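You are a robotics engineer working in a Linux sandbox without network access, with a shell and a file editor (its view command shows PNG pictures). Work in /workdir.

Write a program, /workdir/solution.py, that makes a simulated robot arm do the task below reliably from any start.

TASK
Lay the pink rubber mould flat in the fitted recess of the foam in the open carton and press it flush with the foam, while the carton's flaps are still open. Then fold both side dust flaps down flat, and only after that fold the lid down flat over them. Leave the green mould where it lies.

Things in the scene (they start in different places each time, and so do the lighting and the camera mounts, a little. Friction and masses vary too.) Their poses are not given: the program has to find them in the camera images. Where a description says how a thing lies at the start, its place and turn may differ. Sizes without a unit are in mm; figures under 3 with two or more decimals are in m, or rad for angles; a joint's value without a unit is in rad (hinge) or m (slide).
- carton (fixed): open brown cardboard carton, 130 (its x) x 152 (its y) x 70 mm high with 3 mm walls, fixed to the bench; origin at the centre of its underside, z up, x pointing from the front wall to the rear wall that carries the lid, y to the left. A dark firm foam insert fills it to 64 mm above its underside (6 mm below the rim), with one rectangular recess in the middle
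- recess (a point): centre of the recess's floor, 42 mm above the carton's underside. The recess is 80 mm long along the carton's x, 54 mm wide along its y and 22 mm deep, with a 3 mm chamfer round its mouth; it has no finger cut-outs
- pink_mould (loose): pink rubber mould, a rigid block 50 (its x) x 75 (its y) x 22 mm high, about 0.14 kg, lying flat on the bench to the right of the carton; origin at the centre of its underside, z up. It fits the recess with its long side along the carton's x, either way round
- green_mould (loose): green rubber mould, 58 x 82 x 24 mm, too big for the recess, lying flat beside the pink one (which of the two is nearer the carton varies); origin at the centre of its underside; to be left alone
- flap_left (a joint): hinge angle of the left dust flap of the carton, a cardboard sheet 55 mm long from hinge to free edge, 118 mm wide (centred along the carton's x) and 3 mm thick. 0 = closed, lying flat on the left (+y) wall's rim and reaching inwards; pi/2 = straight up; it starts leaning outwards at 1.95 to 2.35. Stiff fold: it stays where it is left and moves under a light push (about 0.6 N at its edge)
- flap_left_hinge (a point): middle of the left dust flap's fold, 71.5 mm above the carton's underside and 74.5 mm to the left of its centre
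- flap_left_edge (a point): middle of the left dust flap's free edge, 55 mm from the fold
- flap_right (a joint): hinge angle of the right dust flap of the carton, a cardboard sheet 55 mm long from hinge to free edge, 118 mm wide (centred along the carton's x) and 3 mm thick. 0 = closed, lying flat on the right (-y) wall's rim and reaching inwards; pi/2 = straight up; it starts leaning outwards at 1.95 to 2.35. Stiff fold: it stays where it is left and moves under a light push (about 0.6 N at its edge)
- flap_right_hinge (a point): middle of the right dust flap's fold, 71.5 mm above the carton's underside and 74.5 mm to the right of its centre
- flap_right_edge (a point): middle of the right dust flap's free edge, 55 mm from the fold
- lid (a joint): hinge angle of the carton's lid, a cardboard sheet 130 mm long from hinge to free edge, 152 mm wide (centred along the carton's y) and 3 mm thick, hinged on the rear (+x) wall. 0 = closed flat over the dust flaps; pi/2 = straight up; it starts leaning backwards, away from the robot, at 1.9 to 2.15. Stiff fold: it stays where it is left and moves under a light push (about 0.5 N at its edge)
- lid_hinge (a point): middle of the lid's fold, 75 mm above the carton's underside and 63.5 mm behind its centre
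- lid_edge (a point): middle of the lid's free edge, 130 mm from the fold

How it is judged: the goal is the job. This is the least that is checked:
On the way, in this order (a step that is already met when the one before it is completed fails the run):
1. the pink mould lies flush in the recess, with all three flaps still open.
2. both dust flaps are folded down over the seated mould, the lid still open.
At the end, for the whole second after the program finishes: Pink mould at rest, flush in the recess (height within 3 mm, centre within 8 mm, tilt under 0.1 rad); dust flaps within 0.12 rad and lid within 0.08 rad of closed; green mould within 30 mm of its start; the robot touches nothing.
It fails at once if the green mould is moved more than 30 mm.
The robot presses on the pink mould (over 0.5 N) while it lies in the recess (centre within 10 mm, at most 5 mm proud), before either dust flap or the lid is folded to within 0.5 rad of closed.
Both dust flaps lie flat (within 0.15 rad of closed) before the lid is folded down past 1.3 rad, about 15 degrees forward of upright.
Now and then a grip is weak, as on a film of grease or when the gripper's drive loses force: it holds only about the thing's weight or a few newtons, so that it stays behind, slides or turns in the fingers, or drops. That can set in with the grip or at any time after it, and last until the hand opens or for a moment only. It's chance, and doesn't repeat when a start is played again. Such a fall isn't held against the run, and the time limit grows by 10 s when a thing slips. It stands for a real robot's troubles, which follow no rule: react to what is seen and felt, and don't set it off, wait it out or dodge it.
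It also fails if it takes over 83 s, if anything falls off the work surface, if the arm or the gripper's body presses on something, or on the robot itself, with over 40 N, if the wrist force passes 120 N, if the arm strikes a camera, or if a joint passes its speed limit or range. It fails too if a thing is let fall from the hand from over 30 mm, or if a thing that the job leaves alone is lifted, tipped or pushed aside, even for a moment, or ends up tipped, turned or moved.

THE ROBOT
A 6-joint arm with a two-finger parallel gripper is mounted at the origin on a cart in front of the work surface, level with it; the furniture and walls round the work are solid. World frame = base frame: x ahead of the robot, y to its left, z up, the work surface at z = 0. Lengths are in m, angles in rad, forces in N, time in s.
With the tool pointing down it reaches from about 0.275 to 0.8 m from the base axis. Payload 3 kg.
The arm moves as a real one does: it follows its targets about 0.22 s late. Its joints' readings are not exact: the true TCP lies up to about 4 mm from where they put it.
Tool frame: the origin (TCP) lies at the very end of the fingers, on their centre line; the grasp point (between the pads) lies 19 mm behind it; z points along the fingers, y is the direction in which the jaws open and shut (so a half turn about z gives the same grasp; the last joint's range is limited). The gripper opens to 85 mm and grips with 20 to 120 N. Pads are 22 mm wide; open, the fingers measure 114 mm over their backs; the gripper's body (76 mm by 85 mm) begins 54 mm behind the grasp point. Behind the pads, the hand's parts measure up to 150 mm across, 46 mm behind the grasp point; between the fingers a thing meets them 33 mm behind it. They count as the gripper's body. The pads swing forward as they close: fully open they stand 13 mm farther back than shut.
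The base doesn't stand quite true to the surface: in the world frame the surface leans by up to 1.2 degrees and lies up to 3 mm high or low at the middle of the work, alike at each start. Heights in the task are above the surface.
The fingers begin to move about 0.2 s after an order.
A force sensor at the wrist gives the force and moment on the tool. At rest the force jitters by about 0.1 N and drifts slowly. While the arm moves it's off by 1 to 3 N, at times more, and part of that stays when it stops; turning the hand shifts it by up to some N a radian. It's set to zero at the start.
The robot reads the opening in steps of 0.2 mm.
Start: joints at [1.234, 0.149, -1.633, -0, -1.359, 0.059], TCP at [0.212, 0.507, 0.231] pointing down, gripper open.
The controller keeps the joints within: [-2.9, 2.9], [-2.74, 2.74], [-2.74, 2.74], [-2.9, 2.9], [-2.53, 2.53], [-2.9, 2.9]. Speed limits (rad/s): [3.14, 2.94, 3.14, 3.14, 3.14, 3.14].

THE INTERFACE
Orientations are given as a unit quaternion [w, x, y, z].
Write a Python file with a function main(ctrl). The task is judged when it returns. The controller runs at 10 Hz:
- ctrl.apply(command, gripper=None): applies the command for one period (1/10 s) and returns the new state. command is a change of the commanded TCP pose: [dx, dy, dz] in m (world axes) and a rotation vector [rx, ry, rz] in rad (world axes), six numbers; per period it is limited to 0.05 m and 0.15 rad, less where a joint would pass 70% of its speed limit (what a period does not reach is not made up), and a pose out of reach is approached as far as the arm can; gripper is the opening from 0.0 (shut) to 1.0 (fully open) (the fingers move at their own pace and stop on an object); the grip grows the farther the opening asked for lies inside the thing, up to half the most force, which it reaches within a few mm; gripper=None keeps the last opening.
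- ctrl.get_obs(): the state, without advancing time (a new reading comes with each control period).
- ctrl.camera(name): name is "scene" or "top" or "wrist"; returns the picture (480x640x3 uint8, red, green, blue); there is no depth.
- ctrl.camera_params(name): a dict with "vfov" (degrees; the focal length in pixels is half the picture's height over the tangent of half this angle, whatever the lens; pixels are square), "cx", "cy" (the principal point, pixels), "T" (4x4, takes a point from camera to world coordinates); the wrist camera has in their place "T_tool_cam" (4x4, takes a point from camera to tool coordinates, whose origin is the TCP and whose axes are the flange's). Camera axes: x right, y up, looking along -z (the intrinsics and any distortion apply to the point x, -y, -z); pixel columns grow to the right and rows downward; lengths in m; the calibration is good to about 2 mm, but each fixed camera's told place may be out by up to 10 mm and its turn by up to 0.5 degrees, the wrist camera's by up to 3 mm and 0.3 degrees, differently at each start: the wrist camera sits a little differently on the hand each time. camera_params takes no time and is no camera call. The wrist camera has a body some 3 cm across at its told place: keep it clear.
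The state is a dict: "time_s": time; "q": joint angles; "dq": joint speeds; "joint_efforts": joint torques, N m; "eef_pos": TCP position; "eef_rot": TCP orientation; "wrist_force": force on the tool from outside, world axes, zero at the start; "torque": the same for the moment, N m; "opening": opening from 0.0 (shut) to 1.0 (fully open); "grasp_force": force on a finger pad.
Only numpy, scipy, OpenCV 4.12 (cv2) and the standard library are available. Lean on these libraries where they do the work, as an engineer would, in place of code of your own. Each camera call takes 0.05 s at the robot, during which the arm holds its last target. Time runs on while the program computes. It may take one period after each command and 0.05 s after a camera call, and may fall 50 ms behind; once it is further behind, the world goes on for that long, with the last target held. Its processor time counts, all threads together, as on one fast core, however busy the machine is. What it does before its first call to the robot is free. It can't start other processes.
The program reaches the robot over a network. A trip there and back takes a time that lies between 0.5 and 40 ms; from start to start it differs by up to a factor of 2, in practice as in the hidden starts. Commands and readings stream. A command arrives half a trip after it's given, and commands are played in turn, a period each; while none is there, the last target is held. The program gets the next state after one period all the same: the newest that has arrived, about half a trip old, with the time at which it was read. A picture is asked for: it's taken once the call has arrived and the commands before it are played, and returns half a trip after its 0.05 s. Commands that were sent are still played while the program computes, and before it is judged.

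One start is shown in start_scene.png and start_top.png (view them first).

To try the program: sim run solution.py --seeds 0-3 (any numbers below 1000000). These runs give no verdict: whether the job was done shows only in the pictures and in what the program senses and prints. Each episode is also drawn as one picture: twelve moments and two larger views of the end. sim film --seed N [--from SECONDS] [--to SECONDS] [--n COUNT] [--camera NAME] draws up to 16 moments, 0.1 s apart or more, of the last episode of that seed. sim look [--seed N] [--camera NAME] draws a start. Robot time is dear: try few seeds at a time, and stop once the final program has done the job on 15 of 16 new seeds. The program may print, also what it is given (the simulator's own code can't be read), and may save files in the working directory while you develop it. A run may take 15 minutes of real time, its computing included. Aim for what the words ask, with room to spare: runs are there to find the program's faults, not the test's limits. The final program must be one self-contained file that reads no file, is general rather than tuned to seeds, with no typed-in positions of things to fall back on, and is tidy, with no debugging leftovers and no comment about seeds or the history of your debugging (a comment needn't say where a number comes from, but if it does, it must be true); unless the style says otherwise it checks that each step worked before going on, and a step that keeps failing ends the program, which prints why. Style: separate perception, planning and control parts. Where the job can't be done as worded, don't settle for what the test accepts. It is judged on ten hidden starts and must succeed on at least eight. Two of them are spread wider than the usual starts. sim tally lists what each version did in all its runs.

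View /workdir/start_scene.png

View /workdir/start_top.png

```bash
cd /workdir; ls -la; sim --help; nproc; python3 -c "import numpy,scipy,cv2;print(numpy.__version__,scipy.__version__,cv2.__version__)"
```

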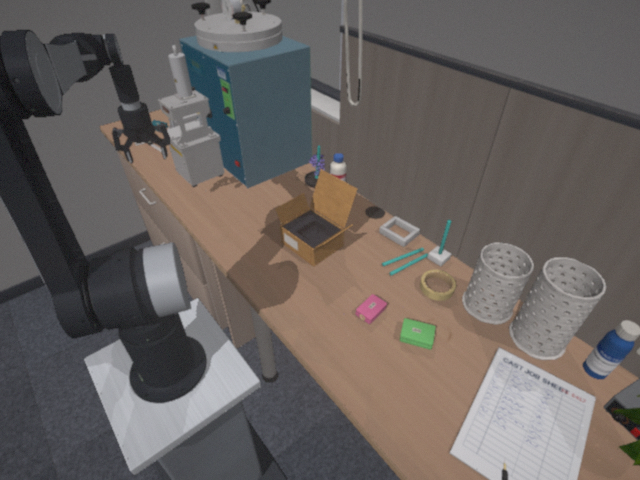

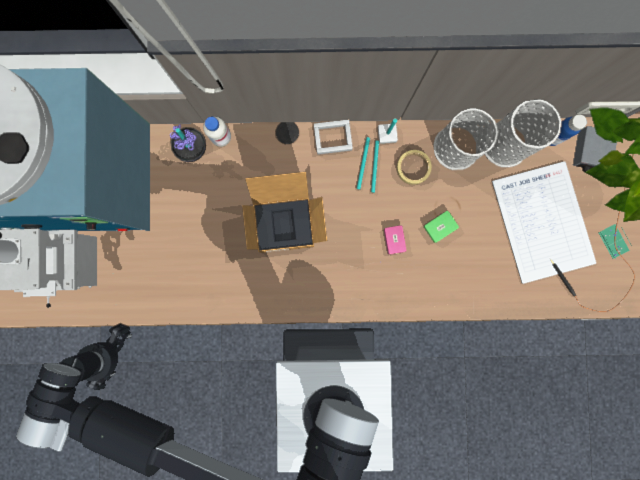

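```text
total 836
drwxr-xr-x  3 agent agent   4096 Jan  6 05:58 .
drwxr-xr-x 23 root  root    4096 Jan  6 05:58 ..
drwxr-xr-x  2 agent agent   4096 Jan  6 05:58 pics
-rw-r--r--  1 agent agent 460435 Jan  1  1970 start_scene.png
-rw-r--r--  1 agent agent 379553 Jan  1  1970 start_top.png
usage: sim [-h] {run,look,film,tally} ...

positional arguments:
  {run,look,film,tally}

options:
  -h, --help            show this help message and exit
4
2.3.5 1.16.1 4.12.0
```

```bash
cd /workdir; for c in run look film tally; do sim $c --help; done; ls pics
cat > probe.py <<'E'
import numpy as np, cv2
def main(ctrl):
    np.set_printoptions(precision=4,suppress=True)
    print(ctrl.get_obs())
    for n in ("scene","top","wrist"):
        print(n,ctrl.camera_params(n))
        cv2.imwrite(f"/workdir/p_{n}.png",ctrl.camera(n)[...,::-1])
E
sim run probe.py --seeds 0; ls
```

```text
usage: sim run [-h] [--seeds SEEDS] [--film] program

positional arguments:
  program

options:
  -h, --help     show this help message and exit
  --seeds SEEDS
  --film
usage: sim look [-h] [--seed SEED] [--camera CAMERA]

options:
  -h, --help       show this help message and exit
  --seed SEED
  --camera CAMERA
usage: sim film [-h] [--seed SEED] [--from START] [--to STOP] [--n N]
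                [--camera CAMERA]

options:
  -h, --help       show this help message and exit
  --seed SEED
  --from START
  --to STOP
  --n N
  --camera CAMERA
usage: sim tally [-h] [program]

positional arguments:
  program

options:
  -h, --help  show this help message and exit
seed 0: ran (1.52 s)
  peaks (forces smoothed over 0.04 s; joint_speed as a share of its limit): {'wrist_N': 0.02, 'joint_speed': 0.0}
  printed:
    {'time_s': 0.0, 'q': array([ 1.2339,  0.1496, -1.6335,  0.0001, -1.3595,  0.0589]), 'dq': array([ 0.001 , -0.0007, -0.0022, -0.0008, -0.0015, -0.    ]), 'joint_efforts': array([ -0.4308, -34.461 ,  25.4086,  -0.7543,   0.0052,   0.0119]), 'eef_pos': array([0.2119, 0.5073, 0.2308]), 'eef_rot': array([ 0.0003,  0.8323,  0.5543, -0.0004]), 'wrist_force': array([0., 0., 0.]), 'torque': array([-0.0001, -0.0009,  0.0005]), 'grasp_force': 0.0, 'opening': 0.9997189695550351}
    scene {'vfov': 62.37619579490464, 'cx': 322.97996647877153, 'cy': 237.03580135012598, 'T': array([[ 0.7668,  0.44  , -0.4673, -0.0176],
           [-0.6404,  0.4757, -0.6029, -0.6434],
           [-0.043 ,  0.7616,  0.6466,  0.8412],
           [ 0.    ,  0.    ,  0.    ,  1.    ]])}
    top {'vfov': 46.68342308049482, 'cx': 315.6615469742315, 'cy': 235.65308306871478, 'T': array([[-0.0001,  0.9987, -0.0517,  0.4447],
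           [-1.    , -0.0001,  0.0005,  0.0436],
           [ 0.0005,  0.0517,  0.9987,  1.5608],
           [ 0.    ,  0.    ,  0.    ,  1.    ]])}
    wrist {'vfov': 55.318848763944764, 'cx': 320.5816044121828, 'cy': 245.34250817754432, 'T_tool_cam': array([[-0.001 ,  0.9454,  0.3258,  0.0823],
           [ 1.    ,  0.0006,  0.0013,  0.0074],
           [ 0.0011,  0.3258, -0.9454, -0.143 ],
           [ 0.    ,  0.    ,  0.    ,  1.    ]])}
1 run
p_scene.png
p_top.png
p_wrist.png
pics
probe.py
start_scene.png
start_top.png
```

```bash
cd /workdir; for s in 1 2 3 4 5 6 7 8; do sim look --seed $s --camera top; done; ls pics
```

View /workdir/p_wrist.png

```text
picture: /workdir/pics/look_1.png
picture: /workdir/pics/look_2.png
picture: /workdir/pics/look_3.png
picture: /workdir/pics/look_4.png
picture: /workdir/pics/look_5.png
picture: /workdir/pics/look_6.png
picture: /workdir/pics/look_7.png
picture: /workdir/pics/look_8.png
look_1.png
look_2.png
look_3.png
look_4.png
look_5.png
look_6.png
look_7.png
look_8.png
```

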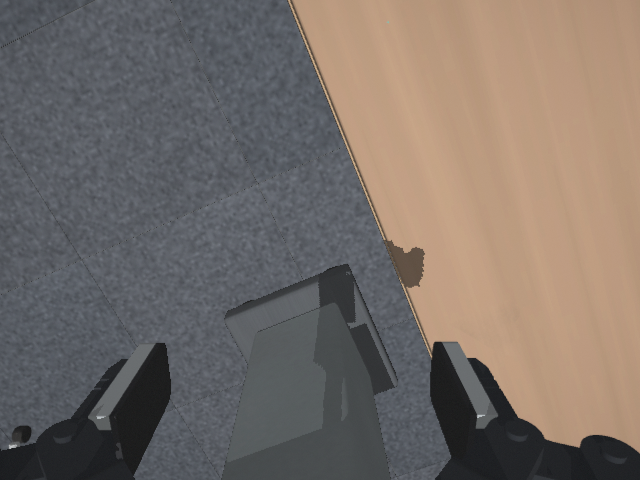

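```bash
cd /workdir; cat > mont.py <<'E'
import cv2,sys,numpy as np
out=sys.argv[1]; cols=int(sys.argv[2]); ims=[cv2.imread(f) for f in sys.argv[3:]]
while len(ims)%cols: ims.append(np.zeros_like(ims[0]))
cv2.imwrite(out,np.vstack([np.hstack(ims[i:i+cols]) for i in range(0,len(ims),cols)]))
E
python3 - <<'E'
import cv2,numpy as np
ims=[cv2.imread(f'/workdir/pics/look_{i}.png') for i in range(1,9)]
print(ims[0].shape)
ims=[cv2.resize(i[90:340,140:540],None,fx=2,fy=2,interpolation=cv2.INTER_CUBIC) for i in ims]
cv2.imwrite('/workdir/m.png',np.vstack([np.hstack(ims[i:i+2]) for i in range(0,8,2)]))
E
```

View /workdir/m.png

```text
(480, 640, 3)
```

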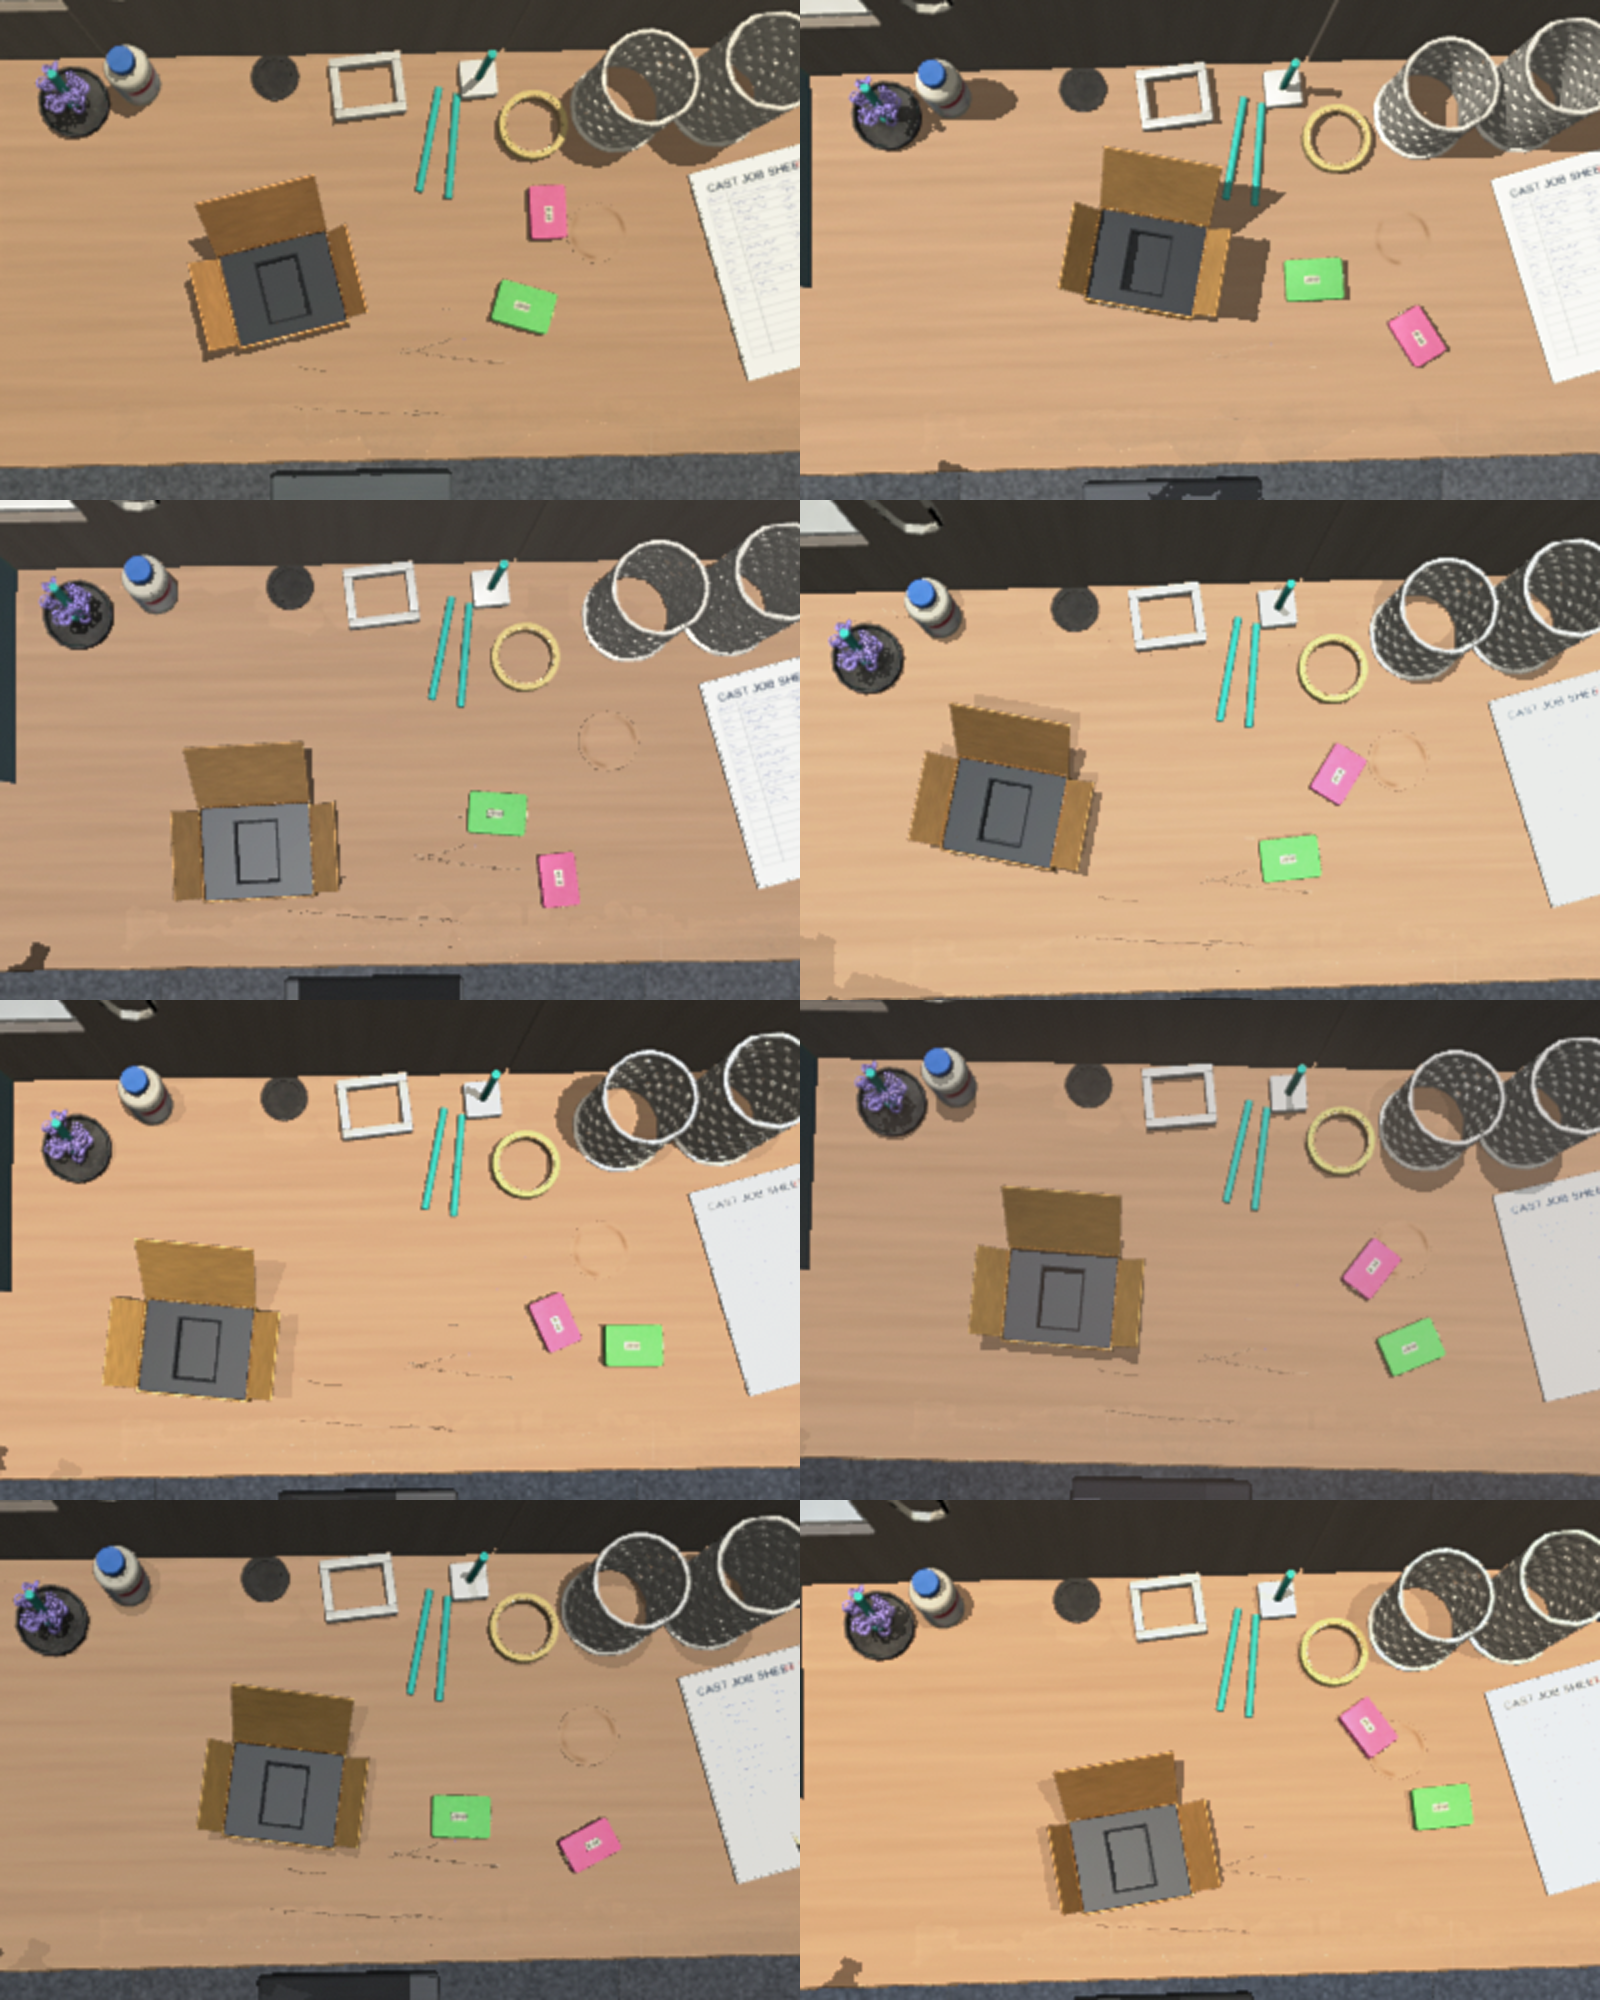

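```bash
cd /workdir; mkdir -p d; cat > probe.py <<'E'
import numpy as np, cv2, pickle, time
from scipy.spatial.transform import Rotation as Ro
def pose(o): return np.array(o['eef_pos']), Ro.from_quat(o['eef_rot'],scalar_first=True)
def ori(yaw,tilt=0.21): return Ro.from_euler('z',yaw)*Ro.from_euler('y',-tilt)*Ro.from_euler('x',np.pi)
def main(ctrl):
    np.set_printoptions(precision=4,suppress=True,linewidth=200)
    D={'par':{n:ctrl.camera_params(n) for n in("scene","top","wrist")},'sh':[]}
    tag=int(abs(D['par']['top']['cx'])*1000)%100000
    def shot(n,name):
        D['sh'].append((name,n,ctrl.camera(n),ctrl.get_obs()))
        return D['sh'][-1][2]
    st=list(pose(ctrl.get_obs()))
    def move(p,R,v=.35,g=None,log=False):
        p=np.array(p,float);p0,R0=st; rv=(R*R0.inv()).as_rotvec()
        n=max(3,int(np.ceil(15*max(np.linalg.norm(p-p0)/v,np.linalg.norm(rv)/1.2))))
        s=(1-np.cos(np.linspace(0,np.pi,n+1)))/2
        for d in np.diff(s): o=ctrl.apply(np.r_[(p-p0)*d,rv*d],g)
        for i in range(7):
            o=ctrl.apply(np.zeros(6),g)
            if log or i==6: print(round(o['time_s'],2),(o['eef_pos']-p)*1000,(pose(o)[1]*R.inv()).as_rotvec(),o['wrist_force'],round(o['opening'],3),round(o['grasp_force'],1))
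        st[:]=p,R
    top=shot('top','top');shot('scene','scene')
    P=D['par']['top'];f=240/np.tan(np.radians(P['vfov']/2));T=np.array(P['T'])
    def bp(uv,z):
        uv=np.atleast_2d(uv);d=np.c_[(uv[:,0]-P['cx'])/f,-(uv[:,1]-P['cy'])/f,-np.ones(len(uv))]@T[:3,:3].T
        return T[:3,3]+d*((z-T[2,3])/d[:,2])[:,None]
    hsv=cv2.cvtColor(top,cv2.COLOR_RGB2HSV)
    def rect(m,z,area):
        best=None
        for c in cv2.findContours(m.astype('u1'),cv2.RETR_EXTERNAL,cv2.CHAIN_APPROX_NONE)[0]:
            w=bp(c[:,0].astype(float),z)[:,:2].astype('f4')*1000;a=cv2.contourArea(w)
            if best is None or abs(a-area)<best[0]: best=abs(a-area),cv2.minAreaRect(w)
        (x,y),(a,b),t=best[1];t=np.radians(t+(90 if b>a else 0));print(best)
        return np.array([x,y])/1000,t
    pk,pt=rect((hsv[...,0]>155)&(hsv[...,0]<176)&(hsv[...,1]>80),.022,3750)
    roi=np.zeros((480,640),bool);roi[150:310,170:400]=1
    c,ct=rect((hsv[...,1]<60)&roi,.064,124*146)
    ct=(ct)%np.pi-np.pi/2; pt=(pt+np.pi/2)%np.pi-np.pi/2
    ax=lambda t:np.array([np.cos(t),np.sin(t)])
    move([*(c-.03*ax(ct)),.24],ori(ct),log=True);shot('wrist','c1')
    move([*(c-.01*ax(ct)),.15],ori(ct));shot('wrist','c2');shot('scene','c2s')
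    move([*(c-.03*ax(ct)),.2],ori(ct))
    move([*pk,.14],ori(pt));shot('wrist','p1')
    move([*pk,.06],ori(pt));shot('wrist','p2')
    move([*pk,.014],ori(pt),v=.1);shot('wrist','p3')
    for i in range(10):
        o=ctrl.apply(np.zeros(6),.4);print(o['opening'],o['grasp_force'],o['wrist_force'])
    shot('wrist','p4')
    move([*pk,.17],ori(pt));shot('wrist','p5')
    move([*c,.17],ori(ct));shot('wrist','h1')
    move([*c,.11],ori(ct));shot('wrist','h2');shot('scene','h2s');shot('top','h2t')
    pickle.dump(D,open(f'/workdir/d/probe_{tag}.pkl','wb'));print(tag)
E
sim run probe.py --seeds 2,3
```

```text
seed 2: ran (18.32 s)
  peaks (forces smoothed over 0.04 s; joint_speed as a share of its limit): {'wrist_N': 32.36, 'joint_speed': 0.52}
  printed:
    (139.80276900622994, ((437.251220703125, -337.5999755859375), (75.12388610839844, 52.33293914794922), 29.70873260498047))
    (1060.3581594913667, ((549.5291137695312, 38.04154586791992), (144.58523559570312, 123.27832794189453), 78.31169128417969))
    2.65 [-5.8173  6.3084  0.9279] [-0.0013  0.0009  0.0189] [ 0.0459 -0.1557 -0.4533] 1.0 0.0
    2.75 [-2.7058  2.6676  0.4979] [-0.0007  0.0003  0.0079] [ 0.0299  0.2172 -0.5578] 1.0 0.0
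    2.85 [-1.3352  1.2097  0.2989] [-0.0005  0.      0.0033] [-0.5196  0.0094 -0.1888] 1.0 0.0
    2.95 [-0.6526  0.7583  0.4239] [-0.0003 -0.0006  0.0016] [-0.3706 -0.2829 -0.0599] 1.0 0.0
    3.05 [-0.2961  0.5678  0.4926] [-0.0002 -0.0008  0.0009] [-0.255  -0.3496 -0.0558] 1.0 0.0
    3.15 [-0.1125  0.4622  0.5176] [-0.0002 -0.0009  0.0005] [-0.0205 -0.2046 -0.0287] 1.0 0.0
    3.25 [-0.0138  0.3809  0.5297] [-0.0002 -0.001   0.0003] [-0.2319 -0.3272 -0.062 ] 1.0 0.0
    4.42 [0.5852 0.3652 1.4827] [-0.     -0.0024  0.0001] [-0.1618 -0.1609  0.2596] 1.0 0.0
    5.58 [ 0.0808 -0.5996 -0.1521] [-0.0029 -0.0004  0.0006] [-0.6837  0.1451  0.2297] 1.0 0.0
    7.98 [0.2836 0.4713 0.8268] [ 0.0001 -0.0013  0.0002] [-0.0755 -0.144   0.1257] 1.0 0.0
    9.17 [ 0.4343 -0.0127  1.2446] [ 0.     -0.0016  0.    ] [-0.021  -0.4746  0.0043] 1.0 0.0
    10.65 [0.3201 0.3395 0.6961] [ 0.0004 -0.0011  0.0004] [ 0.0011 -0.2556 -0.0568] 1.0 0.0
    0.9997189695550351 0.0 [-0.1119 -0.4357  0.0474]
    0.9997189695550351 0.0 [-0.0808 -0.3452 -0.036 ]
    0.8964871194379391 0.0 [ 0.0821 -0.4627 -0.0786]
    0.7334894613583138 0.0 [ 0.0645 -0.4222 -0.1191]
    0.5677751756440281 61.77271842956543 [-3.1848  2.671  16.1318]
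    0.5677751756440281 61.77278280258179 [-1.5923  0.5816 32.2661]
    0.5677751756440281 61.77272915840149 [-1.5304  0.664  32.4153]
    0.5677751756440281 61.771899461746216 [-1.5051  0.4643 32.3141]
    0.5677751756440281 61.77275061607361 [-1.5817  0.4897 32.3284]
    0.5677751756440281 61.77196025848389 [-1.5001  0.3667 32.3528]
    13.22 [-0.7525 -0.3951 -0.4096] [ 0.0016 -0.0004 -0.0023] [-0.2157 -0.328  -2.0423] 0.565 62.1
    15.7 [ 0.0191 -0.05    0.7011] [-0.0001 -0.0013 -0.0004] [-0.244  -0.1279 -1.5696] 0.565 62.1
    16.78 [0.5246 0.3288 1.2792] [-0.0001 -0.0019  0.0001] [-0.4818 -0.4938 -1.9466] 0.565 62.1
    15661
seed 3: ran (18.21 s)
  peaks (forces smoothed over 0.04 s; joint_speed as a share of its limit): {'wrist_N': 37.23, 'joint_speed': 0.37}
  printed:
    (229.5159859699197, ((375.0310363769531, -261.3026123046875), (74.19170379638672, 51.7922477722168), 5.598484992980957))
    (664.0903438264504, ((420.3463439941406, 156.30712890625), (124.3021011352539, 146.1765594482422), 2.3802077770233154))
    1.97 [-5.8249 12.5976  1.4197] [-0.0016  0.0044  0.0378] [ 0.5972 -1.3184 -0.3001] 1.0 0.0
    2.07 [-2.4819  5.7601  1.2749] [-0.0002  0.001   0.0167] [-0.6662 -0.6366  0.182 ] 1.0 0.0
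    2.17 [-1.0239  2.6526  0.9135] [ 0.0002 -0.      0.007 ] [-0.3034 -0.2569 -0.1865] 1.0 0.0
    2.27 [-0.4077  1.3881  0.7526] [ 0.0003 -0.0005  0.0031] [ 0.195  -0.0463 -0.1943] 1.0 0.0
    2.37 [-0.181   0.8804  0.6373] [ 0.0002 -0.0007  0.0016] [ 0.0598 -0.0495 -0.1821] 1.0 0.0
    2.47 [-0.0648  0.6166  0.5812] [ 0.0002 -0.0008  0.0009] [-0.2081 -0.2064 -0.2458] 1.0 0.0
    2.57 [0.0023 0.4643 0.5702] [ 0.0001 -0.0009  0.0006] [-0.1783 -0.1568 -0.3315] 1.0 0.0
    3.76 [0.2809 0.3714 1.343 ] [ 0.0007 -0.0022 -0.0004] [-0.1592 -0.1419 -0.11  ] 1.0 0.0
    4.94 [ 0.4685 -0.6644 -0.1468] [-0.0029 -0.0014  0.0005] [-0.2496 -0.1696 -0.4491] 1.0 0.0
    7.54 [0.0298 0.5512 0.6306] [ 0.0002 -0.0009  0.0003] [ 0.0093 -0.2375 -0.2763] 1.0 0.0
    8.74 [ 0.6117 -0.1532  1.369 ] [-0.0007 -0.0022 -0.    ] [-0.0254  0.0523 -0.2724] 1.0 0.0
    10.24 [-0.0048 -0.0943  0.7015] [-0.0001 -0.0012 -0.0007] [ 0.1724 -0.3345 -0.1166] 1.0 0.0
    0.9997189695550351 0.0 [-0.1733 -0.1232 -0.1653]
    0.9997189695550351 0.0 [-0.0655 -0.1836 -0.0278]
    0.9236533957845433 0.0 [-0.1727 -0.0772 -0.0898]
    0.7633723653395784 0.259826285764575 [0.0391 0.0619 0.1255]
    0.5895081967213115 1.4586263336241245 [-0.7458  0.7601  1.5693]
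    0.5704918032786885 61.83635473251343 [-5.908   1.8807 36.535 ]
    0.5704918032786885 61.836758852005005 [-5.9979  1.9871 36.6277]
    0.5704918032786885 61.836397647857666 [-5.8439  1.9844 36.5579]
    0.5704918032786885 61.836737394332886 [-5.9704  1.7971 36.5254]
    0.5704918032786885 61.836122274398804 [-5.8964  1.9874 36.5365]
    12.82 [-0.5557 -0.1275 -0.5298] [ 0.0013 -0.0004 -0.002 ] [-0.2123 -0.2653 -1.5111] 0.568 62.0
    15.52 [-0.0484 -0.0982  0.5733] [-0.0001 -0.0008 -0.0004] [ 0.1605 -0.3845 -1.4373] 0.568 62.0
    16.62 [0.6052 0.5496 1.3891] [ 0.0006 -0.0022  0.0002] [-0.1565 -0.0841 -1.3428] 0.568 62.0
    15661
seed 2 drawn, picture: /workdir/pics/film_3_2.png
seed 3 drawn, picture: /workdir/pics/film_3_3.png
2 run
```

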